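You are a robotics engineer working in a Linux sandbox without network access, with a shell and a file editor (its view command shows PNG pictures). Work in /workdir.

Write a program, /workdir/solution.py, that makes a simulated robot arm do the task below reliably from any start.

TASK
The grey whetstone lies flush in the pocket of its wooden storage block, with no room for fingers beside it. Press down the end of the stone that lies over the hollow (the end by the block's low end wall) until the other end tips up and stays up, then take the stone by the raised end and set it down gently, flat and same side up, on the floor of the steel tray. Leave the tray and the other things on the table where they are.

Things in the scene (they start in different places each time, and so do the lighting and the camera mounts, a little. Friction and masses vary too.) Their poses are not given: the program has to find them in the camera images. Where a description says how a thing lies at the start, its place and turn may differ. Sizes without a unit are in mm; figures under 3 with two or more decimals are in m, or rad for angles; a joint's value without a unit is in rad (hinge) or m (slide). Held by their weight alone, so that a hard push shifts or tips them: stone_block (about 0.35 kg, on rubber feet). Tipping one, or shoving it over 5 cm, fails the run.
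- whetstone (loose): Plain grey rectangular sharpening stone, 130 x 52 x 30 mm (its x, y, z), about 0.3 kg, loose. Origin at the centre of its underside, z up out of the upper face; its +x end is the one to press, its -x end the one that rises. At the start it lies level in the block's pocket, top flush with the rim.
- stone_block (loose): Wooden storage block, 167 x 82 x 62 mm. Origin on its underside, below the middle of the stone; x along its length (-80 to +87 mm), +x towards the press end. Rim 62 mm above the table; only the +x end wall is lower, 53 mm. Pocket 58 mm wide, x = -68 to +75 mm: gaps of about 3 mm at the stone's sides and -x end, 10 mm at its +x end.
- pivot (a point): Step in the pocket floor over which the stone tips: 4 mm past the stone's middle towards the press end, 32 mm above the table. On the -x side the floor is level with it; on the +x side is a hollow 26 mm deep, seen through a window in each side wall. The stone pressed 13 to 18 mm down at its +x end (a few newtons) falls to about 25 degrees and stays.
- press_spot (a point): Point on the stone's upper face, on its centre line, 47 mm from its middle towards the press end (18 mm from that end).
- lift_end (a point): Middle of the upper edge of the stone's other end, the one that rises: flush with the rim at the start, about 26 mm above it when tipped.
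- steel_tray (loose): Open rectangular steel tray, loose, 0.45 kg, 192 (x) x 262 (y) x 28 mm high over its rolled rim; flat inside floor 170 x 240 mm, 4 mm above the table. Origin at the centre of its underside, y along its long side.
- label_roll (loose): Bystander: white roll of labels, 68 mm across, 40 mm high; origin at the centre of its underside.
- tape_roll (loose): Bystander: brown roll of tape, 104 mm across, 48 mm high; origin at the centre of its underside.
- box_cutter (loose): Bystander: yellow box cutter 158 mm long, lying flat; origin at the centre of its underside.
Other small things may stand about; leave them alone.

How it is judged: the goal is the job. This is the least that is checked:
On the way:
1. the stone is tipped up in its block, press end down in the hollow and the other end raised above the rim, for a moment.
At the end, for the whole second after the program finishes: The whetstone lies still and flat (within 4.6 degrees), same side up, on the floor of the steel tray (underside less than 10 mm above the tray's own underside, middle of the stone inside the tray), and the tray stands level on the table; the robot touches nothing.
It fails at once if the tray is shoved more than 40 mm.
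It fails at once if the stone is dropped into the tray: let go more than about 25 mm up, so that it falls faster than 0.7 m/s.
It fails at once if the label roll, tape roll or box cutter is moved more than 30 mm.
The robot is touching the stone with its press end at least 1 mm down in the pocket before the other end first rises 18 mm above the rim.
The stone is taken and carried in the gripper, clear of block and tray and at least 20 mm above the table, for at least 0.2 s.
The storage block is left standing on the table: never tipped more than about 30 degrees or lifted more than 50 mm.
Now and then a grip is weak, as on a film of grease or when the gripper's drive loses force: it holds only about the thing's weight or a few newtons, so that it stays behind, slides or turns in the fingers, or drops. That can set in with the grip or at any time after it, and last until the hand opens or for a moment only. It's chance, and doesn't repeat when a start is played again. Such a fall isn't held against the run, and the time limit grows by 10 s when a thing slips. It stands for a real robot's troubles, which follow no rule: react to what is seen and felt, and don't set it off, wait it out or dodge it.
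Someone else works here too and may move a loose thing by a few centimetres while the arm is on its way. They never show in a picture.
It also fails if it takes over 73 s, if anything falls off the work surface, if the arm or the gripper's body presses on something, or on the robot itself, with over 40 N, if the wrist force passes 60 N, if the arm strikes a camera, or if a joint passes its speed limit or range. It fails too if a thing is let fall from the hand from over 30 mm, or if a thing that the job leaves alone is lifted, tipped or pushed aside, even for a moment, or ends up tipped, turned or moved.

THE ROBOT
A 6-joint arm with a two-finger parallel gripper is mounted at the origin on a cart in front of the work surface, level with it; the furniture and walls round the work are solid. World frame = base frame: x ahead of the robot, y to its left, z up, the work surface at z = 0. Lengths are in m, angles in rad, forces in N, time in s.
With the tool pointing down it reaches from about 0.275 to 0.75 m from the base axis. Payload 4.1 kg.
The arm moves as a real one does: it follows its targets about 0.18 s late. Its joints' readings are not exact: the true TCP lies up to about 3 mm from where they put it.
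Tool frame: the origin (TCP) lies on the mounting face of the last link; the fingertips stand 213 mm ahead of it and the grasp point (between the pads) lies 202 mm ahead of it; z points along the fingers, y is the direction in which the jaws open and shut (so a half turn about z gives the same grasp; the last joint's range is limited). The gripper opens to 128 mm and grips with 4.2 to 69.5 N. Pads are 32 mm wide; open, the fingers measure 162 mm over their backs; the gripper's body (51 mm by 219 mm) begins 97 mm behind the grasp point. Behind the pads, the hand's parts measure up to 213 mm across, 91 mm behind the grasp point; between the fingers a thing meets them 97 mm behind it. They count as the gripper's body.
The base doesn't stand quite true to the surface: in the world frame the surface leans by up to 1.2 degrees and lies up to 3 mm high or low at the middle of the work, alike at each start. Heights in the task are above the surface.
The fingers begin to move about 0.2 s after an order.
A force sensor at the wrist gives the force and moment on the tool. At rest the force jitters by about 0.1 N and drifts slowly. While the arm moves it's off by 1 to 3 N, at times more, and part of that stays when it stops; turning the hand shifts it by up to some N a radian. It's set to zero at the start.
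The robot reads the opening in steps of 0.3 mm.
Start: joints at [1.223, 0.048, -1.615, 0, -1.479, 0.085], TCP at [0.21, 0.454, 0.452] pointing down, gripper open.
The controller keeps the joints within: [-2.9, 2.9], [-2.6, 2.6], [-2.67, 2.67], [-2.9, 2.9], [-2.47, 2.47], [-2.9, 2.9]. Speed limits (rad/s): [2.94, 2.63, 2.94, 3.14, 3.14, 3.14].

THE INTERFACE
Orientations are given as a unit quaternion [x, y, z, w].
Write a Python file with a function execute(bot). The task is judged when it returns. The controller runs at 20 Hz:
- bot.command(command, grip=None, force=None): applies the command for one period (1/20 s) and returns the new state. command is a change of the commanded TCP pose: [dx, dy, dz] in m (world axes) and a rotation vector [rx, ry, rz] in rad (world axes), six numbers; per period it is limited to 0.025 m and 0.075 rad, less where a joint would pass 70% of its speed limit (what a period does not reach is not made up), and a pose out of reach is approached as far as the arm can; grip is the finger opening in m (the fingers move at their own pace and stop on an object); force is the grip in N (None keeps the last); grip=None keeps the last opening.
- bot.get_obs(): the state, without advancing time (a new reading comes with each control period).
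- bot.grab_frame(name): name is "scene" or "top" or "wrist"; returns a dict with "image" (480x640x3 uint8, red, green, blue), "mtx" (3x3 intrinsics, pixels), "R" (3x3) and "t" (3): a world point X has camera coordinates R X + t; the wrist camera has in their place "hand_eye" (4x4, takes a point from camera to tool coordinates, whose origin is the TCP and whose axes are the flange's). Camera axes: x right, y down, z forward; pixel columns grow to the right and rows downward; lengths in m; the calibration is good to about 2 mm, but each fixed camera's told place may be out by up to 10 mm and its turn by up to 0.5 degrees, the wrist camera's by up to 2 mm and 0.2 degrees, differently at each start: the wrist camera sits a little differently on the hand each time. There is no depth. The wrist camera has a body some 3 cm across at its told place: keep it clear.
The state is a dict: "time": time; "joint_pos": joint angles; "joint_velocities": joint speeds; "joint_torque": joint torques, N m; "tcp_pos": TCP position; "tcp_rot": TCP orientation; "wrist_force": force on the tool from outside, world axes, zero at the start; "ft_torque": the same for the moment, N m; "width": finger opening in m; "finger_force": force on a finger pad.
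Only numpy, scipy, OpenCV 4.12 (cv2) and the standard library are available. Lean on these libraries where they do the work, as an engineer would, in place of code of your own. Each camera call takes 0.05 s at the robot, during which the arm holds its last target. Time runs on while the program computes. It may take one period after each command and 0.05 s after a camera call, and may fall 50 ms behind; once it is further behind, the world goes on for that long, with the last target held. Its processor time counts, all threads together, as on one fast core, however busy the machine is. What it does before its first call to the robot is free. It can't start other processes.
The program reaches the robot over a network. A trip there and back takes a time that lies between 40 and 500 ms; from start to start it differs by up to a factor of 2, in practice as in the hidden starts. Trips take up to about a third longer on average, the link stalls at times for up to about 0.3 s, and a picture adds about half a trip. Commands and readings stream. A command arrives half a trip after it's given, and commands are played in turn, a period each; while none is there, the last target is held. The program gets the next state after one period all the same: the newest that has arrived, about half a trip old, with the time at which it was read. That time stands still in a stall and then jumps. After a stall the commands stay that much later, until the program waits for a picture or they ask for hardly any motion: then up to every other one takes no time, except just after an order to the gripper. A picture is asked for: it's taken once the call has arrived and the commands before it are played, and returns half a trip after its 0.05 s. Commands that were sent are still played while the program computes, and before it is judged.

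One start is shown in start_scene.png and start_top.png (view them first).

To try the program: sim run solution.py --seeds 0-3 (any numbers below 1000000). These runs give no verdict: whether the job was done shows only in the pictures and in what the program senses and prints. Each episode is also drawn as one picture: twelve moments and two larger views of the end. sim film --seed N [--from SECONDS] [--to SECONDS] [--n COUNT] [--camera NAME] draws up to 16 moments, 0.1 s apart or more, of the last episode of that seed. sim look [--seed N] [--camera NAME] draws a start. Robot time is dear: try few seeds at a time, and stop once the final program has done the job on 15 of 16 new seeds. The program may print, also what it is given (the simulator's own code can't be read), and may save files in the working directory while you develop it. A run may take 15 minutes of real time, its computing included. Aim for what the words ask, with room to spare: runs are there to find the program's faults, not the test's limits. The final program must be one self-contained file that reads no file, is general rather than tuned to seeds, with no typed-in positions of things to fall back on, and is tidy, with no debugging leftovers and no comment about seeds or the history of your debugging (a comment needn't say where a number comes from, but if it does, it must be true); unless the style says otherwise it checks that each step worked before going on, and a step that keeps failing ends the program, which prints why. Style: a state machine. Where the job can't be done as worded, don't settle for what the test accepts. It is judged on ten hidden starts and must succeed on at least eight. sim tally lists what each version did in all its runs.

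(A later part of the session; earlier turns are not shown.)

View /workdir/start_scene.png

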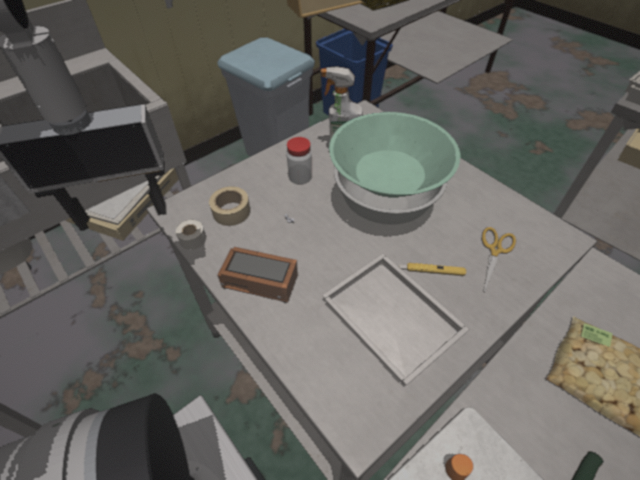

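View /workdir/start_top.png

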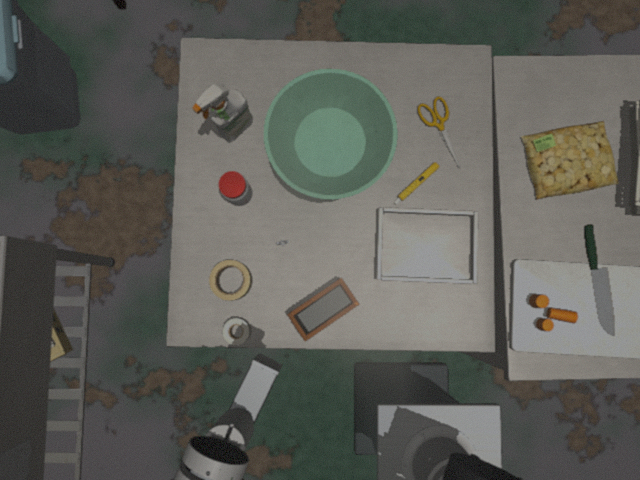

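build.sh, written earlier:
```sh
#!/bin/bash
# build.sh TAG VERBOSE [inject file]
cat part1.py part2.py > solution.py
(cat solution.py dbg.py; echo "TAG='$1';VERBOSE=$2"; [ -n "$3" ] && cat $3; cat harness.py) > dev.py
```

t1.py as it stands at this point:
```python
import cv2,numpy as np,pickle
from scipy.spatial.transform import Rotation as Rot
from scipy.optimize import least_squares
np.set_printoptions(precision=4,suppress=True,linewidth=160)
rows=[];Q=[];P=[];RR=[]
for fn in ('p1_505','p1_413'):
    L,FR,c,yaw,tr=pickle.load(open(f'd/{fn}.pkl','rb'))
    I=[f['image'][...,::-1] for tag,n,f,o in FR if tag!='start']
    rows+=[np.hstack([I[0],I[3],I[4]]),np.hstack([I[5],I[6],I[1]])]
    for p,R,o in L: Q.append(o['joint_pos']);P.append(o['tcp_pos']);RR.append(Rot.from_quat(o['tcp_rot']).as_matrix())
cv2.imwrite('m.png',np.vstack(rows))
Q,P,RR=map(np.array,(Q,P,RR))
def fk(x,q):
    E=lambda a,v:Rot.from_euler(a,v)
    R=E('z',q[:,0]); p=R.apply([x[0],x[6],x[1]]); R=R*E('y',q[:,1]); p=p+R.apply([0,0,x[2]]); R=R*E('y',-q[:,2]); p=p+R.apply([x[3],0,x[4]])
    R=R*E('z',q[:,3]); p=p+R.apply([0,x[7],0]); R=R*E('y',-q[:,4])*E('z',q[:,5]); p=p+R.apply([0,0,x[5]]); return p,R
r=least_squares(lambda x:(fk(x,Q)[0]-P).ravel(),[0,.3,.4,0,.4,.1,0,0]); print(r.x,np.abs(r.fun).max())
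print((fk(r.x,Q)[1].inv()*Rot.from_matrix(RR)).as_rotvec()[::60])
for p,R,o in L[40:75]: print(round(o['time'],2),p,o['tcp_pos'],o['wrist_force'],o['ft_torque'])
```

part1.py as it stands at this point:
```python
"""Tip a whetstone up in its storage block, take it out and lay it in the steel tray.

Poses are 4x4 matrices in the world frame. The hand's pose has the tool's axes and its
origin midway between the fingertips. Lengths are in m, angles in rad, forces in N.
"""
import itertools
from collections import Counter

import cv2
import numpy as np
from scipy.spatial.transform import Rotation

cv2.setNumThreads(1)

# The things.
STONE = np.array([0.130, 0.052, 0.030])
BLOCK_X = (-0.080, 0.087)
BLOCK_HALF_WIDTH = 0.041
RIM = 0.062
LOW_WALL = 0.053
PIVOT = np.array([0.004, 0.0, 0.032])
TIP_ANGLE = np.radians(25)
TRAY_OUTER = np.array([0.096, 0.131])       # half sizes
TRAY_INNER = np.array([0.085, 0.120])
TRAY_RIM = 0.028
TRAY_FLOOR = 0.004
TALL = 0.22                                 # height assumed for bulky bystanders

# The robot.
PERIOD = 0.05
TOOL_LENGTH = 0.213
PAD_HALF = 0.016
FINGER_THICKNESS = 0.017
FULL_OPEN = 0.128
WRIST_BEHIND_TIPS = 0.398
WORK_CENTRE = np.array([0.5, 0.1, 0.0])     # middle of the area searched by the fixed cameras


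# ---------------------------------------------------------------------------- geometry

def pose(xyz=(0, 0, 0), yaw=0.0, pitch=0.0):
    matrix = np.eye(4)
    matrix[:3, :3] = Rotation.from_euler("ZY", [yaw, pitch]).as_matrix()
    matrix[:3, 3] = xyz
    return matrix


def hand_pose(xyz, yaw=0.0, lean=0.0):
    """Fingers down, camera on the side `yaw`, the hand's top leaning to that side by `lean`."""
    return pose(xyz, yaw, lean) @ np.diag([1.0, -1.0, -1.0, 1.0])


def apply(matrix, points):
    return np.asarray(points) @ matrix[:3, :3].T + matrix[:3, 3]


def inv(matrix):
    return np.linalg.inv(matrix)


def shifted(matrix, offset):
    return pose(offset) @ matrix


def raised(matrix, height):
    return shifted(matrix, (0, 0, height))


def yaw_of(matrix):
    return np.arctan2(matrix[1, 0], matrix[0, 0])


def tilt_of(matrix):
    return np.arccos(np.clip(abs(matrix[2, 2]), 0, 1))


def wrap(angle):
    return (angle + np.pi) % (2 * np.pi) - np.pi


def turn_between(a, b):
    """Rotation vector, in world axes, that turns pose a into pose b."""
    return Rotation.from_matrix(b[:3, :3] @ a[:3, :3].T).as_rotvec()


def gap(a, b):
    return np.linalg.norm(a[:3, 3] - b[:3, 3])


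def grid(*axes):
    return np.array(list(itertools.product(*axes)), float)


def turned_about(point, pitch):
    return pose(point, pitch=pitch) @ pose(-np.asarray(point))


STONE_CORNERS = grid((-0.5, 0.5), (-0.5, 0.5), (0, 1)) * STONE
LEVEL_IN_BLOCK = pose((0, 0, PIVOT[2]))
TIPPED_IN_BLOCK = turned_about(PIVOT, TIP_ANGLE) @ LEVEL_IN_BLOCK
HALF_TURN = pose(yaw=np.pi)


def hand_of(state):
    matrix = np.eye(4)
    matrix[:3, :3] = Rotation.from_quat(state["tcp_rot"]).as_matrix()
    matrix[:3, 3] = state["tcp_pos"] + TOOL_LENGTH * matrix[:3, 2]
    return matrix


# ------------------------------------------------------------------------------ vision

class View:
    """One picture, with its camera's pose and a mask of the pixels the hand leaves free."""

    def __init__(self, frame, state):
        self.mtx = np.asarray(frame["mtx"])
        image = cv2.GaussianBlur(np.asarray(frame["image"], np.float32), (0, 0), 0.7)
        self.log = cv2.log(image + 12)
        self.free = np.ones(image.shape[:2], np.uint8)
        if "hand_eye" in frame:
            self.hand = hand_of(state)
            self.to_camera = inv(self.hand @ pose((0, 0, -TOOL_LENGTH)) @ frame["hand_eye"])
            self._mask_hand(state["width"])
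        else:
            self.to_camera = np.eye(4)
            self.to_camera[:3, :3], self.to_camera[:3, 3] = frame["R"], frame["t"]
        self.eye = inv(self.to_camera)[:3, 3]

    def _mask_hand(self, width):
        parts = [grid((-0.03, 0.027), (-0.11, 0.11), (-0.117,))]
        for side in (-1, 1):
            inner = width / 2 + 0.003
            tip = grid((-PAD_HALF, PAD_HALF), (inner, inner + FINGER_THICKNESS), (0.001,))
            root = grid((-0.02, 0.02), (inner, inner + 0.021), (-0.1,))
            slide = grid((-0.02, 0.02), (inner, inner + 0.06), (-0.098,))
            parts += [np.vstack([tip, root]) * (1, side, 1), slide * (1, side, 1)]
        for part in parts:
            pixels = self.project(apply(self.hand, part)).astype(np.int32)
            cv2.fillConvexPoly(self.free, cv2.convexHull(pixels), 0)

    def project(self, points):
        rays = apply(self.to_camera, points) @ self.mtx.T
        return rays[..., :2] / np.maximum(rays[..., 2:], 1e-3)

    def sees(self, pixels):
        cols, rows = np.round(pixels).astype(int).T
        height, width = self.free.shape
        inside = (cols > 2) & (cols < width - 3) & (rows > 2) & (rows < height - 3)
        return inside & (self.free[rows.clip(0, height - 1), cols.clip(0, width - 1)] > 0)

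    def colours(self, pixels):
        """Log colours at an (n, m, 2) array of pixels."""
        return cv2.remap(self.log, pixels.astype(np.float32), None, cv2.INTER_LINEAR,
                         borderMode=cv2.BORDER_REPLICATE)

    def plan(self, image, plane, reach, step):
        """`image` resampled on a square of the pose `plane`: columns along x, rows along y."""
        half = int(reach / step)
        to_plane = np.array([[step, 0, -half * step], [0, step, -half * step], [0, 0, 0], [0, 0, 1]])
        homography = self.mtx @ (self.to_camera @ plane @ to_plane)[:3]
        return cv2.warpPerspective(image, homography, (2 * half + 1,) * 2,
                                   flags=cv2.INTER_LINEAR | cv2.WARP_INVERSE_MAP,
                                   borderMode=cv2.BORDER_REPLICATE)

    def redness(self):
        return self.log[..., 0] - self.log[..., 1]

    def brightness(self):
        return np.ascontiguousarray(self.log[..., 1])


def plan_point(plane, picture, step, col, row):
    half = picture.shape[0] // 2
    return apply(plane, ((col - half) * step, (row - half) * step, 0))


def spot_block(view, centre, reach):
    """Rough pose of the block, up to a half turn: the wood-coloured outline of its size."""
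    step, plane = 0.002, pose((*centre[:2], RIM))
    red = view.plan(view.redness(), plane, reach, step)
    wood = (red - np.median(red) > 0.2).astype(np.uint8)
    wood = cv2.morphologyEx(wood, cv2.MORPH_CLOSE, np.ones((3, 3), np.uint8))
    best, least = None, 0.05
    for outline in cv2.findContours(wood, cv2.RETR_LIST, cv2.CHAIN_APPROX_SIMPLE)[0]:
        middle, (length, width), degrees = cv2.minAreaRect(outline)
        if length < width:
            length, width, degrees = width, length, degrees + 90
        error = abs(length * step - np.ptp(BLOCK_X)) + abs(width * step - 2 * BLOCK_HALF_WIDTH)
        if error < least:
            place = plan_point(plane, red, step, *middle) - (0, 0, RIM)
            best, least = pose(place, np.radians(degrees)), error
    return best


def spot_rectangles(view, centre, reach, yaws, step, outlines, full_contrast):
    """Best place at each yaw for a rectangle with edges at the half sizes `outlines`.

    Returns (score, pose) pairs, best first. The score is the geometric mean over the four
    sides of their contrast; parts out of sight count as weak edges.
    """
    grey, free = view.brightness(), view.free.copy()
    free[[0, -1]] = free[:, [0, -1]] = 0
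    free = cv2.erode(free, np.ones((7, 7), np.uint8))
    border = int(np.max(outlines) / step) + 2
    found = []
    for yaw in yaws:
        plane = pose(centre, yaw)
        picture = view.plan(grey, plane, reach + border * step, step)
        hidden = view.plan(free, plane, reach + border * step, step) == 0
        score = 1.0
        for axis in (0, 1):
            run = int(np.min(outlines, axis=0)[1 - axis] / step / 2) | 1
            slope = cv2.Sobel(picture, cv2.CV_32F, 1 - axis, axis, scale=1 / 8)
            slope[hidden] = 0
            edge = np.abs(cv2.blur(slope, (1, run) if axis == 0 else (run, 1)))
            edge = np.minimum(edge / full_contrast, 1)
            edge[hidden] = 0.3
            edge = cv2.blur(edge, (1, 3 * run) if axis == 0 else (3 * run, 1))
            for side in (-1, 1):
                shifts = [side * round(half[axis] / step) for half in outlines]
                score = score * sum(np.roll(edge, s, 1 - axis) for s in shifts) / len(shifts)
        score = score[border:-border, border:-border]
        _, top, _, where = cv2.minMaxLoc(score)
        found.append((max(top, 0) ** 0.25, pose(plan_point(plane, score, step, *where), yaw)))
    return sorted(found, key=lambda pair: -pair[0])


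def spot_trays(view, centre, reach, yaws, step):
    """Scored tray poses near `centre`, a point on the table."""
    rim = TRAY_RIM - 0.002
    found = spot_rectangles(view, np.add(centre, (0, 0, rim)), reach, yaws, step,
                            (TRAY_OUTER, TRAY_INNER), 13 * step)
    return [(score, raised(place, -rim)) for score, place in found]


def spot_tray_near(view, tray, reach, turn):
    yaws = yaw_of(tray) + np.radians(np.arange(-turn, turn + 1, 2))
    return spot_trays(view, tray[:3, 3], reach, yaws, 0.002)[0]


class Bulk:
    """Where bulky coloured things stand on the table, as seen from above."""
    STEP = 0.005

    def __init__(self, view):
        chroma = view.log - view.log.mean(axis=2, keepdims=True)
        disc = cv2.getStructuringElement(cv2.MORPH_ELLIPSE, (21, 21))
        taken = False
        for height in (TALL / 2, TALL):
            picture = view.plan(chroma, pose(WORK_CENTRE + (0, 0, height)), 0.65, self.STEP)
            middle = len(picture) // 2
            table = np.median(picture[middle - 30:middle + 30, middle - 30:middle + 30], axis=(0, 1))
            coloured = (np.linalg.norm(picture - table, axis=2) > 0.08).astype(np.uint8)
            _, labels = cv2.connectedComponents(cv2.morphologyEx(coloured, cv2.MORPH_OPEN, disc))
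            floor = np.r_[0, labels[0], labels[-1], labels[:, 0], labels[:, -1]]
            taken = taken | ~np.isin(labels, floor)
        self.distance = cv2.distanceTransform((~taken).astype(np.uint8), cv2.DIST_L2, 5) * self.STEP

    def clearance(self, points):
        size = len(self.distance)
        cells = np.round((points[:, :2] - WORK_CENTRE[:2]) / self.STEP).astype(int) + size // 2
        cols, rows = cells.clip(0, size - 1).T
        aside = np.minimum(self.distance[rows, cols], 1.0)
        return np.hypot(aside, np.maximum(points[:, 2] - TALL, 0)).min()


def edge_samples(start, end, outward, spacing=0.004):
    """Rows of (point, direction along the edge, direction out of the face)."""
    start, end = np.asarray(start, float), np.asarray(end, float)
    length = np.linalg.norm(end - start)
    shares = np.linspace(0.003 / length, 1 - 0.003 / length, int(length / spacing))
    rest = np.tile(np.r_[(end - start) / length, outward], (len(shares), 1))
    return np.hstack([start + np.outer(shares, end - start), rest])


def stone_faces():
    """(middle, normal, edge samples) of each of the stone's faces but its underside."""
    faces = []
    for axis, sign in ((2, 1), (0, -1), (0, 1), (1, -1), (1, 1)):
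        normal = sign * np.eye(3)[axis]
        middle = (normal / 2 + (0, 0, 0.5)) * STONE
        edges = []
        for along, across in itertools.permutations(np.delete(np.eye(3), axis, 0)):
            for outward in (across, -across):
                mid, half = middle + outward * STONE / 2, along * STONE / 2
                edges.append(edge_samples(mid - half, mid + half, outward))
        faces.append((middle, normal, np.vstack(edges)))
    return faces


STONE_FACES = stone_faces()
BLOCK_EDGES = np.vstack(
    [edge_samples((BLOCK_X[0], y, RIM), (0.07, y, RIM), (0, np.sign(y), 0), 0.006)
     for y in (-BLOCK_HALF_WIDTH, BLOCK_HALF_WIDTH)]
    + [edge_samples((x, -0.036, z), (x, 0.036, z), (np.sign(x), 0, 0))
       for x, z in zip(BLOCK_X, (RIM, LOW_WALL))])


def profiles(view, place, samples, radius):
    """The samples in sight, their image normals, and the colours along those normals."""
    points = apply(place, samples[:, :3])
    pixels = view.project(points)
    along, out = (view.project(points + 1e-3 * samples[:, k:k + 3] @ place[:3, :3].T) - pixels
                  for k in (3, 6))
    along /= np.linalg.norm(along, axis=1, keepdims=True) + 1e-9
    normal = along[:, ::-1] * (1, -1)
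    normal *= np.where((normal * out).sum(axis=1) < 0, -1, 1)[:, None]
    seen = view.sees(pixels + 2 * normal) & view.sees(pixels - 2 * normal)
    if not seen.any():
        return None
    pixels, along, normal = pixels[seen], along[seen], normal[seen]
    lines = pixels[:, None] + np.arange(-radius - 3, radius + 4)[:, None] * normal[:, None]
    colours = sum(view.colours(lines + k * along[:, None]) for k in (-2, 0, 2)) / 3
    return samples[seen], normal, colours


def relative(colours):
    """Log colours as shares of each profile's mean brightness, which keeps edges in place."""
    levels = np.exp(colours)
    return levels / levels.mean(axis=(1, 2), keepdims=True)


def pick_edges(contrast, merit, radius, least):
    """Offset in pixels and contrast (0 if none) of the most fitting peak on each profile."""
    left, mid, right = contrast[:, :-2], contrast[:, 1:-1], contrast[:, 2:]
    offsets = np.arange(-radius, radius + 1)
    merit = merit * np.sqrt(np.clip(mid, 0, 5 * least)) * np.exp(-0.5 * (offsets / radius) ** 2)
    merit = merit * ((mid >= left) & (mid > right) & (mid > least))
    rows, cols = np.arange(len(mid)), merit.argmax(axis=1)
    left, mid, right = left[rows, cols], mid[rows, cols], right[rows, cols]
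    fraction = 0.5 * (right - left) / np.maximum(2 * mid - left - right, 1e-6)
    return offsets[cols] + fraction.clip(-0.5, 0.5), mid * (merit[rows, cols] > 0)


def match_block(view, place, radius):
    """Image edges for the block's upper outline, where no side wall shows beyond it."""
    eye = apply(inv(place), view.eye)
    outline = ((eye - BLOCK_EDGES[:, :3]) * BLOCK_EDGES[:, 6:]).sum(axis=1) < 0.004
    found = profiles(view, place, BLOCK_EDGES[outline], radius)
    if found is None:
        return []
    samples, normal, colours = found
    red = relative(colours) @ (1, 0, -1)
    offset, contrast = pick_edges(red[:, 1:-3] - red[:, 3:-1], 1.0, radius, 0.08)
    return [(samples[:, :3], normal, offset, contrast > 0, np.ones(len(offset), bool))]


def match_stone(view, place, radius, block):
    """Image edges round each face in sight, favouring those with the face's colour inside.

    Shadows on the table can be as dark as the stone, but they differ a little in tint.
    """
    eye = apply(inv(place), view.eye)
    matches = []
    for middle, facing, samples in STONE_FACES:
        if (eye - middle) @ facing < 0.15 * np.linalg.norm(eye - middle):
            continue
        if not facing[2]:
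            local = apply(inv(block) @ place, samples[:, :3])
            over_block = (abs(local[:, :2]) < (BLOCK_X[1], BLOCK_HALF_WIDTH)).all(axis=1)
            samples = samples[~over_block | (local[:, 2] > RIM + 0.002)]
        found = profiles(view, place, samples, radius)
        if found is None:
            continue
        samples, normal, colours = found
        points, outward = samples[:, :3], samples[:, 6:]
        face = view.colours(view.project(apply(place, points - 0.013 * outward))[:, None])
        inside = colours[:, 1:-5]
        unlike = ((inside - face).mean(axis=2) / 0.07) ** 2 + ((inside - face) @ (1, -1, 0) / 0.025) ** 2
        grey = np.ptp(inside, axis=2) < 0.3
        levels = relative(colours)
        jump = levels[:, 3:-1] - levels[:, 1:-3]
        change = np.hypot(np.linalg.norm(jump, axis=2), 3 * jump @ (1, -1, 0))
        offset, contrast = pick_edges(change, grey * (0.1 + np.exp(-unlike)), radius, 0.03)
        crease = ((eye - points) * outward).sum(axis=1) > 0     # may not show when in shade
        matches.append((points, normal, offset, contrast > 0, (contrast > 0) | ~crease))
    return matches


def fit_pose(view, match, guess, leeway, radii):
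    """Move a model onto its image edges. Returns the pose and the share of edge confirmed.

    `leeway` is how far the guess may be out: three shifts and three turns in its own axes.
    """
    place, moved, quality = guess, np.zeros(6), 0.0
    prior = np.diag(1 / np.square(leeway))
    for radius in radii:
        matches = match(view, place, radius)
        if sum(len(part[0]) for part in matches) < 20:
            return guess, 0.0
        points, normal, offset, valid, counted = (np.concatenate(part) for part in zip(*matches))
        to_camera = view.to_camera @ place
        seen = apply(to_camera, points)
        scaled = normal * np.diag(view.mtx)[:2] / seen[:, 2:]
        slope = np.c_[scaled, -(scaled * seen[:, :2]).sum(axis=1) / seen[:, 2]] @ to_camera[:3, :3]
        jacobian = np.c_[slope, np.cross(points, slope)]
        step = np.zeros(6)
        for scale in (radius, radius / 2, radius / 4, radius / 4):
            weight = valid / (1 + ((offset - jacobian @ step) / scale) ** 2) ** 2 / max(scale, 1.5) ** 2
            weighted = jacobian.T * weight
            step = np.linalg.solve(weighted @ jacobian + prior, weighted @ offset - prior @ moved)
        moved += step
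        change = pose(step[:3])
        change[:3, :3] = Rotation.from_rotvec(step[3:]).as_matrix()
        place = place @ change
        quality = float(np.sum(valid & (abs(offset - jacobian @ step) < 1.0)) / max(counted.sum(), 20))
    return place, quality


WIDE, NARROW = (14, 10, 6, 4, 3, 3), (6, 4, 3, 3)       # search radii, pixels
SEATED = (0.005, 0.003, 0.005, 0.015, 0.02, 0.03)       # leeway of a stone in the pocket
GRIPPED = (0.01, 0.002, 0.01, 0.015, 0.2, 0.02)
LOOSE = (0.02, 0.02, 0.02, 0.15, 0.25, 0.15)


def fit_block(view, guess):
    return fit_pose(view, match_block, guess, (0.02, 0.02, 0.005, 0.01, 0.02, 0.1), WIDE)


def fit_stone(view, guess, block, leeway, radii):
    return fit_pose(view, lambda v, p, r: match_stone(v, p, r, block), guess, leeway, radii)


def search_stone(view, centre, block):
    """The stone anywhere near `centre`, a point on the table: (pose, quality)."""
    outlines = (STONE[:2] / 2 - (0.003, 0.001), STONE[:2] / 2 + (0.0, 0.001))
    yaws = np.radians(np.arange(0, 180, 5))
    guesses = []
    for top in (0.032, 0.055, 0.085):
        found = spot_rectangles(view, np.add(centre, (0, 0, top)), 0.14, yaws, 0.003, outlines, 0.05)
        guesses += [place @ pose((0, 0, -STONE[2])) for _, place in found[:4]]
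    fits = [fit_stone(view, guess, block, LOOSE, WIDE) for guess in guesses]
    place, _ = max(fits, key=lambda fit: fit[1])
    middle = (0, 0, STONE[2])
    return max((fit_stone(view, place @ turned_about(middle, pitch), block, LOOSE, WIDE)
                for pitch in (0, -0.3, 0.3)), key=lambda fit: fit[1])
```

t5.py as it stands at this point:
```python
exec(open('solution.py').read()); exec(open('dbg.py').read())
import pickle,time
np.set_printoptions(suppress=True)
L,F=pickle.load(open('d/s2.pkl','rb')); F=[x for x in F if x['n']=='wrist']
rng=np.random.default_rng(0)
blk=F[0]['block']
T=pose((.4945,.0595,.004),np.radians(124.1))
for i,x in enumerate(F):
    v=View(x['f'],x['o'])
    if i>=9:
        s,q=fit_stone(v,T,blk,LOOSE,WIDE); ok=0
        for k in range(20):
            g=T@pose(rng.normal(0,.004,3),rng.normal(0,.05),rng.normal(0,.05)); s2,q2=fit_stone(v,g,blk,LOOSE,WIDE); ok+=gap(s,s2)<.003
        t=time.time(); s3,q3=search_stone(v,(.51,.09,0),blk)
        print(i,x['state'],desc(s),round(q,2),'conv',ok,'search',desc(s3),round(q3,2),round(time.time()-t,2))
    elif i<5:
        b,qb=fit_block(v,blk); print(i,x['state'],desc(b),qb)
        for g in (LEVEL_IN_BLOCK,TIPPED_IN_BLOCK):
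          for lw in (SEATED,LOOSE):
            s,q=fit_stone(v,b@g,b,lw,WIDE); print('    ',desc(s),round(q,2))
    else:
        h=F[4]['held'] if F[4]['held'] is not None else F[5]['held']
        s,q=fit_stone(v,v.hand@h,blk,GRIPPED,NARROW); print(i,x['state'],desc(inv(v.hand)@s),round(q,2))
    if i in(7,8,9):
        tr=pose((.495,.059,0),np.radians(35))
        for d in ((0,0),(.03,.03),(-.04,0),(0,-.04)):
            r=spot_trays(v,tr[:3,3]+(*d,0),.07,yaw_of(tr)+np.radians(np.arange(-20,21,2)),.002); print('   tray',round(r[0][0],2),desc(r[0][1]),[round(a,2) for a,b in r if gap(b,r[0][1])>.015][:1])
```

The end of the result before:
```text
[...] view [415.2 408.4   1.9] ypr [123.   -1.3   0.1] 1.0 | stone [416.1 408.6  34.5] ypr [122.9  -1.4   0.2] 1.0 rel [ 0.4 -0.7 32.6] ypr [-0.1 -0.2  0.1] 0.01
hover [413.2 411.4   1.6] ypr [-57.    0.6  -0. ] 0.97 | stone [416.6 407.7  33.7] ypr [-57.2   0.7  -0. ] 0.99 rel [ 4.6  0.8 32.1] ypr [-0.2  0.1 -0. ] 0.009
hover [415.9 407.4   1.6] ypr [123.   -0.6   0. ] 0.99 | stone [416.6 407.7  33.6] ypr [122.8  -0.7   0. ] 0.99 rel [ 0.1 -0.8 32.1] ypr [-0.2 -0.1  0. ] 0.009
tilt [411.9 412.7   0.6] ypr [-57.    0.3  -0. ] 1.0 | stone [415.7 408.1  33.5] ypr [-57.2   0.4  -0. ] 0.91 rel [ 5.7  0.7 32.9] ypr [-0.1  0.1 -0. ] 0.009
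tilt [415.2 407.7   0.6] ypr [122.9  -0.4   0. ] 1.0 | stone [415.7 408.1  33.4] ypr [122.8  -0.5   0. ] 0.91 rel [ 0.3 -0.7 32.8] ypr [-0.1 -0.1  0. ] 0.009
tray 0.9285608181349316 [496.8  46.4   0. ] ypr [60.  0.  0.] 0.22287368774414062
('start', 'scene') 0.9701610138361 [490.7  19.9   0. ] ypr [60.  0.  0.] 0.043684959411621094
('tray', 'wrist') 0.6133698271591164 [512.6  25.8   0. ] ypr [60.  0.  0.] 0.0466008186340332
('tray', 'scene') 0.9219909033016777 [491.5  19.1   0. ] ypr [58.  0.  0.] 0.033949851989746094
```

```bash
cd /workdir; cat > t6.py <<'E'
exec(open('solution.py').read()); exec(open('dbg.py').read())
import pickle,time
L,F=pickle.load(open('d/s2.pkl','rb')); F=[x for x in F if x['n']=='wrist']
D=[(F[i]['f'],F[i]['o']) for i in (10,12)]
for fn in ('p1_505','p1_413'):
    FR=pickle.load(open(f'd/{fn}.pkl','rb'))[1]; D+= [(f,o) for t,n,f,o in FR if t in('view',) and n=='wrist']
I=[]
T=pose((.4945,.0595,.004),np.radians(124.1))
for k,(f,o) in enumerate(D):
    v=View(f,o); l=cv2.GaussianBlur(v.log,(0,0),1)
    g=lambda a:cv2.cvtColor(np.clip(128+a*1500,0,255).astype(np.uint8),cv2.COLOR_GRAY2BGR)
    s=fit_stone(v,T,F[0]['block'],LOOSE,WIDE)[0] if k<2 else None
    im=draw(v,f['image'],s)
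    if k<2: im=cv2.resize(im[70:310,160:480],None,fx=2,fy=2,interpolation=cv2.INTER_CUBIC)
    I.append(np.hstack([im,g(l[...,0]-l[...,1]),g(l[...,2]-l[...,1])]))
cv2.imwrite('m.png',np.vstack(I))
E
python3 t6.py
```

View /workdir/m.png

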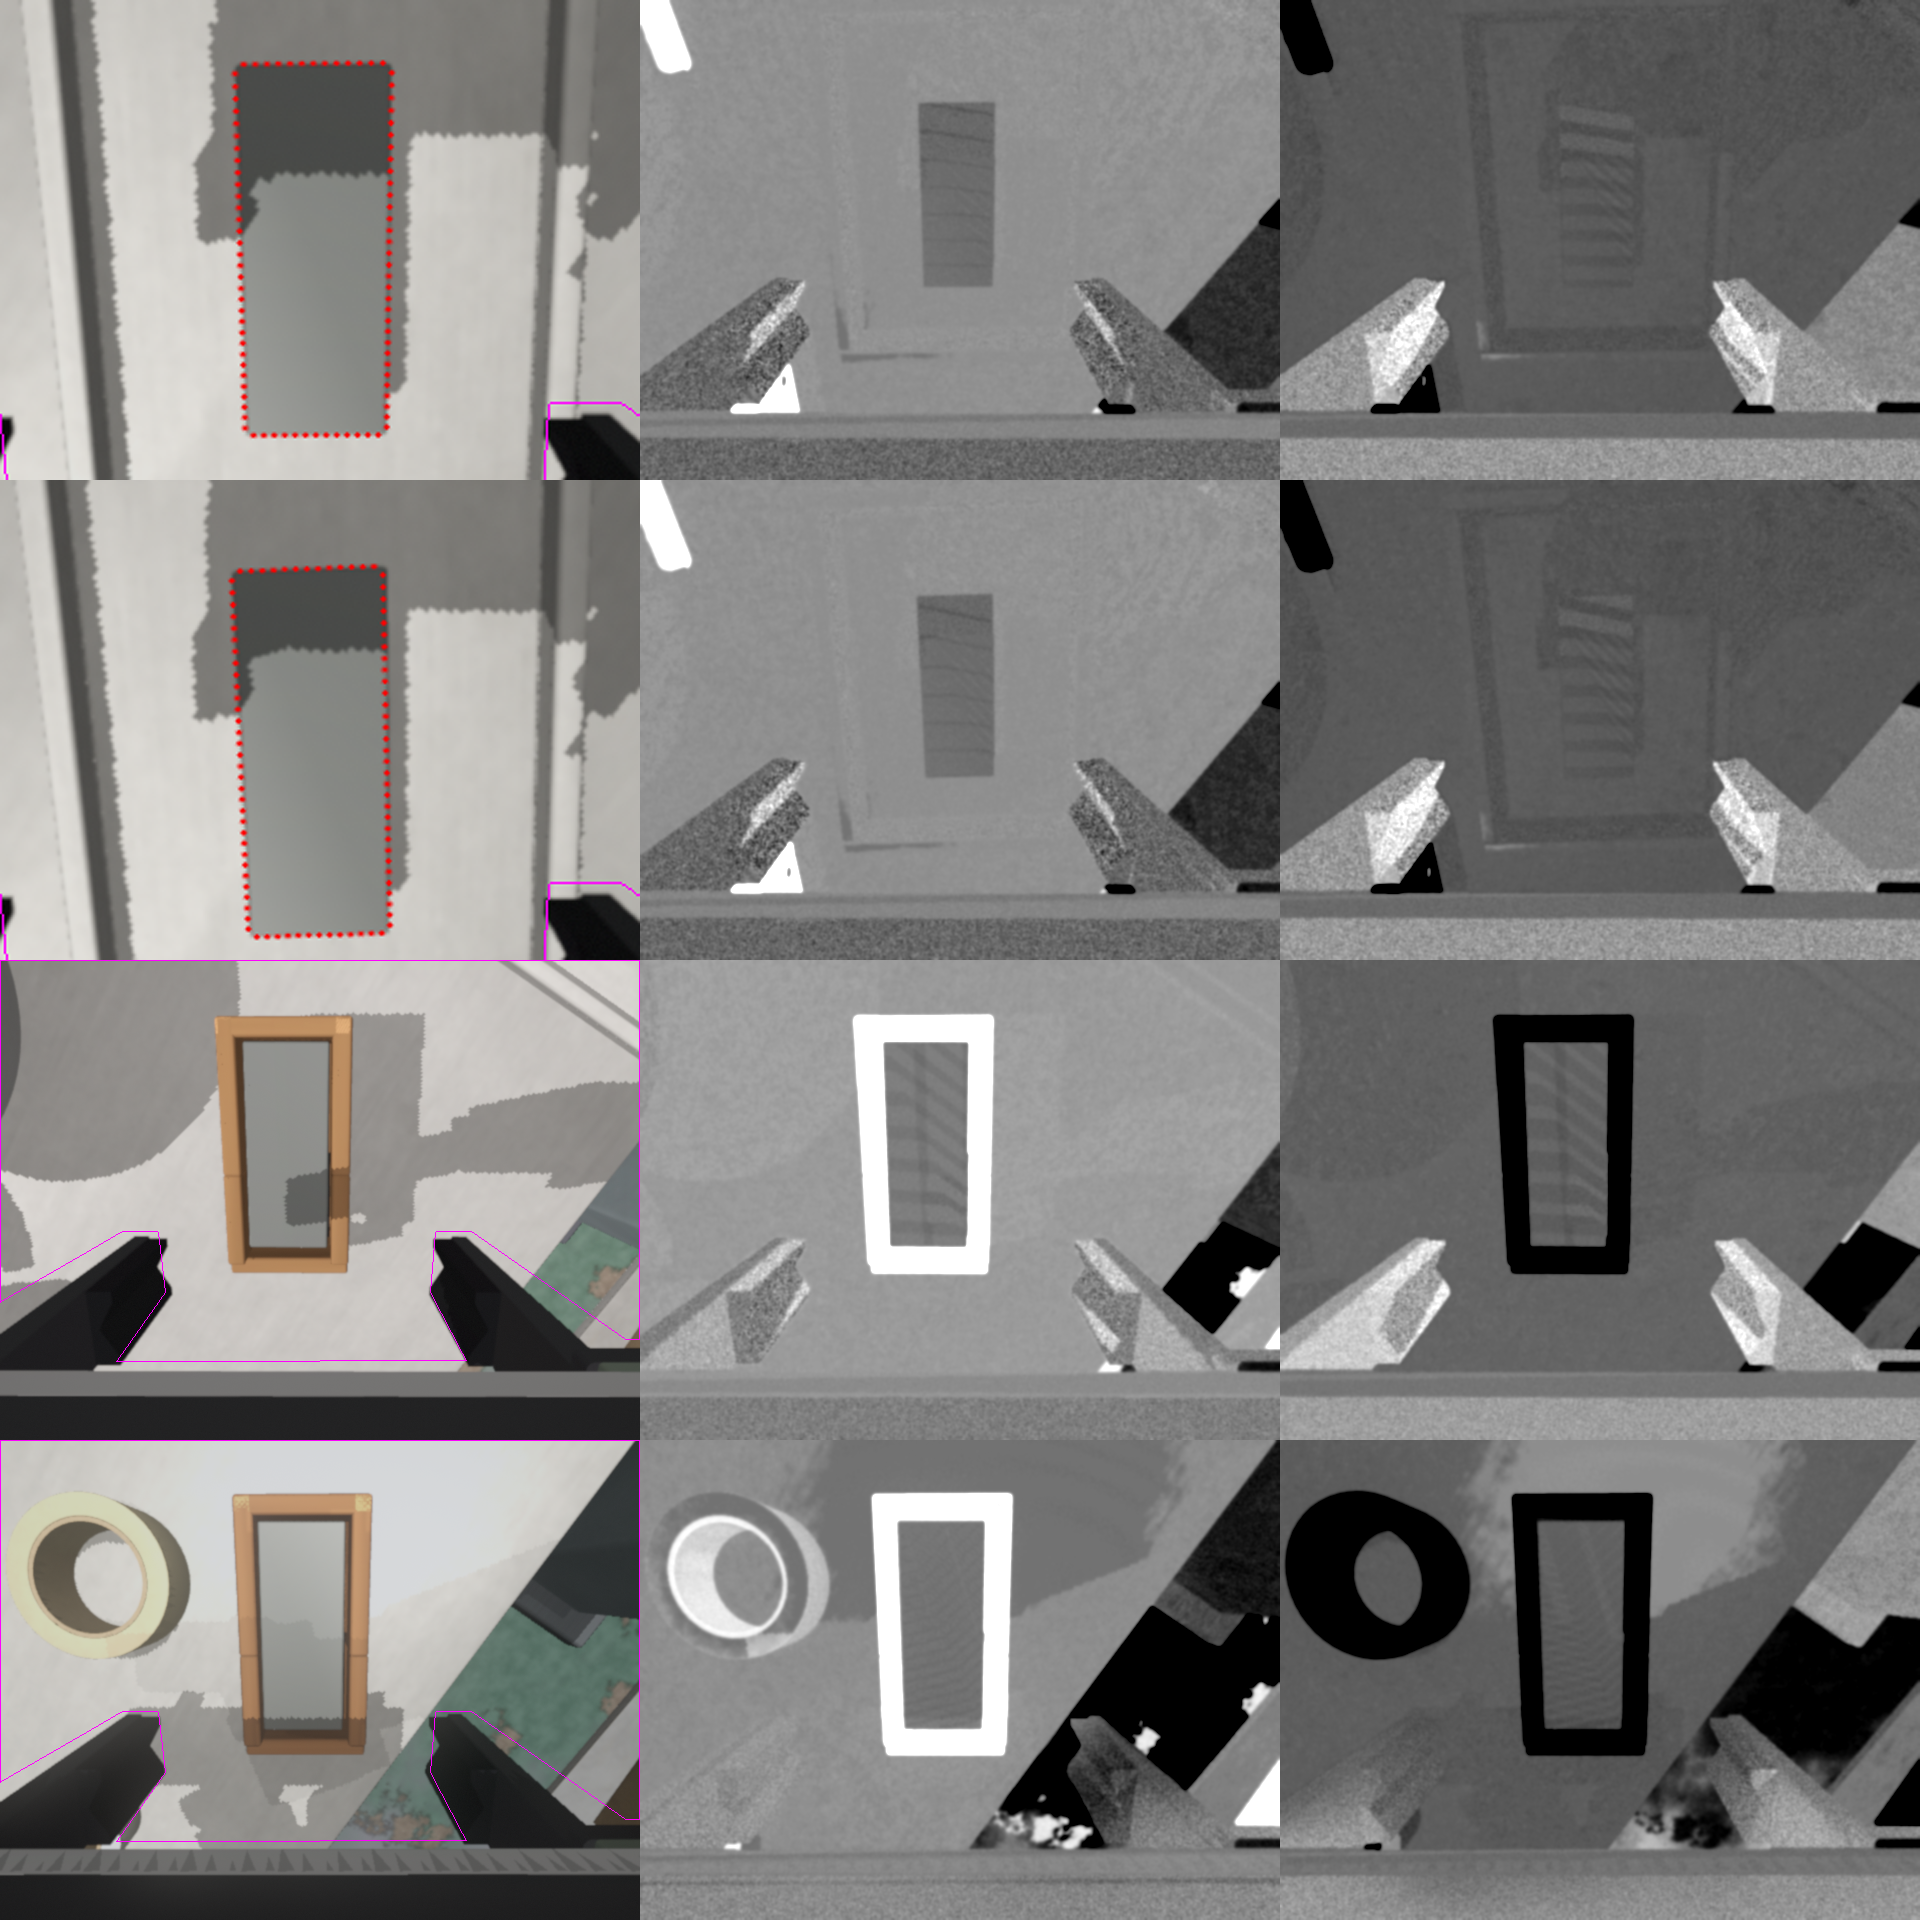

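```bash
cd /workdir; python3 - <<'E'
s=open('part1.py').read()
s=s.replace("3 * jump @ (1, -1, 0))","TINT_WEIGHT * jump @ (1, -1, 0))")
s=s.replace("STONE_FACES = stone_faces()","STONE_FACES = stone_faces()\nTINT_WEIGHT = 12")
s=s.replace("def spot_rectangles(view, centre,","def spot_rectangles(view, image, centre,")
s=s.replace("""    grey, free = view.brightness(), view.free.copy()
""","""    step_pixels = step * view.mtx[0, 0] / np.linalg.norm(view.eye - centre)
    image, free = cv2.GaussianBlur(image, (0, 0), 0.5 * step_pixels), view.free.copy()
""").replace("view.plan(grey, plane","view.plan(image, plane")
s=s.replace("np.ones((7, 7), np.uint8))\n    border","np.ones((13, 13), np.uint8))\n    border")
s=s.replace("""spot_rectangles(view, np.add(centre, (0, 0, rim)), reach, yaws, step,
                            (TRAY_OUTER, TRAY_INNER), 13 * step)""","""spot_rectangles(view, view.brightness(), np.add(centre, (0, 0, rim)), reach, yaws, step,
                            (TRAY_OUTER, TRAY_INNER), 0.04)""")
s=s.replace("""np.arange(-turn, turn + 1, 2))
    return spot_trays(view, tray[:3, 3], reach, yaws, 0.002)[0]""","""np.arange(-turn, turn + 1, 1.5))
    return spot_trays(view, tray[:3, 3], reach, yaws, 0.0028)[0]""")
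a=s.index('def search_stone(')
s=s[:a]+'''def stands_out(view, stone):
    """Share of the stone's surroundings that is redder than its upper face, as all else is."""
    samples = STONE_FACES[0][2]
    inside, outside = (view.project(apply(stone, samples[:, :3] + reach * samples[:, 6:]))
                       for reach in (-0.008, 0.015))
    seen = view.sees(inside) & view.sees(outside)
    if seen.sum() < 20:
        return 0.0
    inside, outside = view.colours(np.array([inside[seen], outside[seen]])) @ (1, -1, 0)
    return float(np.mean(outside - np.percentile(inside, 80) > 0.006))


def search_stone(view, centre, block):
    """The stone anywhere near `centre`, a point on the table: (pose, quality)."""
    red = view.redness()
    usual = np.median(red[view.free > 0])
    red = red.clip(usual - 0.05, usual + 0.02)
    outlines = (STONE[:2] / 2 - (0.003, 0.001), STONE[:2] / 2 + (0.0, 0.001))
    yaws = np.radians(np.arange(0, 180, 5))
    fits = []
    for top in (0.032, 0.055, 0.085):
        found = spot_rectangles(view, red, np.add(centre, (0, 0, top)), 0.14, yaws, 0.003, outlines, 0.01)
        for (_, face), pitch in itertools.product(found[:3], (0, -0.3, 0.3)):
            guess = face @ pose(pitch=pitch) @ pose((0, 0, -STONE[2]))
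            stone, quality = fit_stone(view, guess, block, LOOSE, WIDE)
            fits.append((stone, quality * min(1, 0.3 + stands_out(view, stone))))
    return max(fits, key=lambda fit: fit[1])
'''
open('part1.py','w').write(s)
E
./build.sh a 1; sed -i 's/,.07,yaw_of(tr)+np.radians(np.arange(-20,21,2)),.002)/,.07,yaw_of(tr)+np.radians(np.arange(-20,21,2)),.0028)/' t5.py; python3 t5.py; python3 t2.py | grep  tray
```

```text
0 inspect [522.3 337.1  -1.2] ypr [128.8  -1.3   0. ] 1.0
     [522.2 336.5  33. ] ypr [128.3  -1.2   0. ] 1.0
     [522.2 336.4  33.1] ypr [128.3  -1.    0.3] 1.0
     [521.8 337.7  33.2] ypr [126.8  23.5  -1. ] 0.53
     [520.  342.   27.1] ypr [127.1  17.9  -2.4] 0.56
1 press [522.6 335.7  -2.3] ypr [128.9  -0.3   0. ] 1.0
     [522.1 335.7  32.1] ypr [128.3  -0.1   0.1] 1.0
     [519.7 339.   31.4] ypr [128.2   1.7  -0.2] 0.8
     [518.9 339.3  26.4] ypr [130.   25.2   0.5] 0.47
     [518.1 339.4  18.6] ypr [129.9  22.3   0.3] 0.6
2 inspect [522.3 337.3  -0.9] ypr [128.9  -1.3   0. ] 1.0
     [525.4 334.5  28.3] ypr [131.2  -1.1   0.1] 0.48
     [524.4 334.7  28. ] ypr [129.8  12.7   1.4] 0.71
     [522.2 336.9  32.8] ypr [128.5  25.3  -0.1] 0.87
     [522.5 336.5  34. ] ypr [128.4  25.8  -0.1] 0.76
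3 search [522.3 337.2  -1.6] ypr [128.8  -1.1  -0.1] 1.0
     [524.4 335.1  29.1] ypr [127.8  -1.1  -0.1] 0.5
     [525.2 334.5  40.5] ypr [128.   24.1  -1.8] 0.66
     [521.6 336.6  30.5] ypr [128.9  25.2   0.1] 0.75
     [522.5 335.8  35.2] ypr [128.7  26.4   0.4] 0.65
4 inspect [522.2 337.1  -1.2] ypr [128.9  -1.2   0.1] 1.0
     [525.4 334.1  28.5] ypr [131.1  -1.1   0.1] 0.5
     [525.  333.2  37.3] ypr [128.5  20.1  -0.3] 0.81
     [522.1 336.7  32.7] ypr [128.5  25.4  -0.1] 0.89
     [522.4 336.4  33.9] ypr [128.4  25.9  -0.3] 0.76
5 grasp [-48.4  -1.6  29.6] ypr [ 179.8   -6.1 -179.8] 0.52
6 lift [-46.7   0.8  25.7] ypr [-179.7   -6.5 -179.9] 1.0
7 lift [-46.4   0.7  26.3] ypr [-179.7   -7.4 -180. ] 0.92
   tray 0.42 [494.3  55.1   0. ] ypr [35.  0.  0.] [0.41]
   tray 0.42 [493.1  56.4   0. ] ypr [35.  0.  0.] [0.41]
   tray 0.42 [494.7  56.    0. ] ypr [35.  0.  0.] [0.4]
   tray 0.41 [493.4  55.5   0. ] ypr [35.  0.  0.] [0.4]
8 carry [-46.5   0.6  26.1] ypr [-179.6   -7.3 -179.9] 0.85
   tray 0.52 [492.   53.5   0. ] ypr [35.  0.  0.] [0.47]
   tray 0.55 [592.8  95.6   0. ] ypr [15.  0.  0.] [0.52]
   tray 0.51 [494.7  56.    0. ] ypr [35.  0.  0.] [0.46]
   tray 0.52 [491.1  53.9   0. ] ypr [35.  0.  0.] [0.48]
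9 set_down [494.9  58.3  37.5] ypr [124.3 -11.2  -0.3] 0.51 conv 3 search [493.   59.7  39.4] ypr [124.1  -0.3   0.8] 0.27 0.32
   tray 0.51 [492.7  57.4   0. ] ypr [35.  0.  0.] [0.45]
   tray 0.51 [491.5  58.7   0. ] ypr [35.  0.  0.] [0.46]
   tray 0.52 [493.1  58.3   0. ] ypr [35.  0.  0.] [0.46]
   tray 0.51 [495.5  59.4   0. ] ypr [33.  0.  0.] [0.45]
10 inspect [493.9  59.2   3.2] ypr [124.4  -1.1   0. ] 0.91 conv 20 search [493.8  59.4   2.8] ypr [124.5  -1.8   0.1] 0.94 0.3
11 grasp [491.   56.1   6.1] ypr [123.8   2.    7.4] 0.96 conv 15 search [490.9  55.9   6.4] ypr [123.8   2.4   7.8] 0.96 0.27
12 inspect [493.7  59.7   2. ] ypr [124.6  -3.2   0.4] 0.92 conv 20 search [494.   59.4   2.6] ypr [124.5  -2.2   0.2] 0.94 0.29
13 search [494.2  60.2   1.8] ypr [124.5  -2.5  -0.3] 0.92 conv 20 search [494.1  60.2   1.5] ypr [124.5  -2.   -0.1] 0.98 0.3
14 inspect [493.8  60.5   1. ] ypr [124.7  -4.3  -0.6] 0.92 conv 20 search [494.3  59.8   2.3] ypr [124.5  -2.   -0.9] 0.98 0.29
15 search [493.9  60.9   0.3] ypr [124.4  -3.6  -0.9] 0.99 conv 20 search [493.8  60.9   0.3] ypr [124.4  -3.6  -0.9] 1.0 0.29
16 inspect [493.5  59.9   1.5] ypr [124.7  -3.5   0.4] 0.92 conv 20 search [493.6  59.6   2.1] ypr [124.6  -2.5   0.5] 0.97 0.28
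17 search [494.1  59.7   1.6] ypr [124.5  -0.9  -0.3] 0.99 conv 20 search [494.   59.7   1.6] ypr [124.5  -0.9  -0.2] 0.99 0.3
18 inspect [493.7  60.    1.5] ypr [124.6  -3.5  -0.1] 0.91 conv 19 search [494.   59.7   2.2] ypr [124.5  -2.4  -0.3] 0.99 0.29
19 search [494.1  59.2   2.7] ypr [124.7   0.2   0.6] 0.94 conv 19 search [493.9  59.2   2.8] ypr [124.6  -0.5   0.9] 0.99 0.31
20 inspect [493.9  59.5   2.4] ypr [124.5  -2.   -0. ] 0.98 conv 19 search [494.   59.6   2.3] ypr [124.5  -2.2  -0.1] 0.99 0.28
tray 1.0 [434. -50.   0.] ypr [90.  0.  0.] 0.18539714813232422
('tray', 'wrist') 0.7347797830208 [445.1 -47.    0. ] ypr [91.  0.  0.] 0.028151512145996094
('tray', 'scene') 0.8666277782919408 [439.5 -61.2   0. ] ypr [89.5  0.   0. ] 0.024869680404663086
tray 0.9515041669075137 [499.4  44.9   0. ] ypr [60.  0.  0.] 0.18398737907409668
('tray', 'wrist') 0.5387371514570869 [501.4  37.3   0. ] ypr [59.5  0.   0. ] 0.027358055114746094
('tray', 'scene') 0.9374460493072154 [485.2  20.8   0. ] ypr [59.5  0.   0. ] 0.02359151840209961
```

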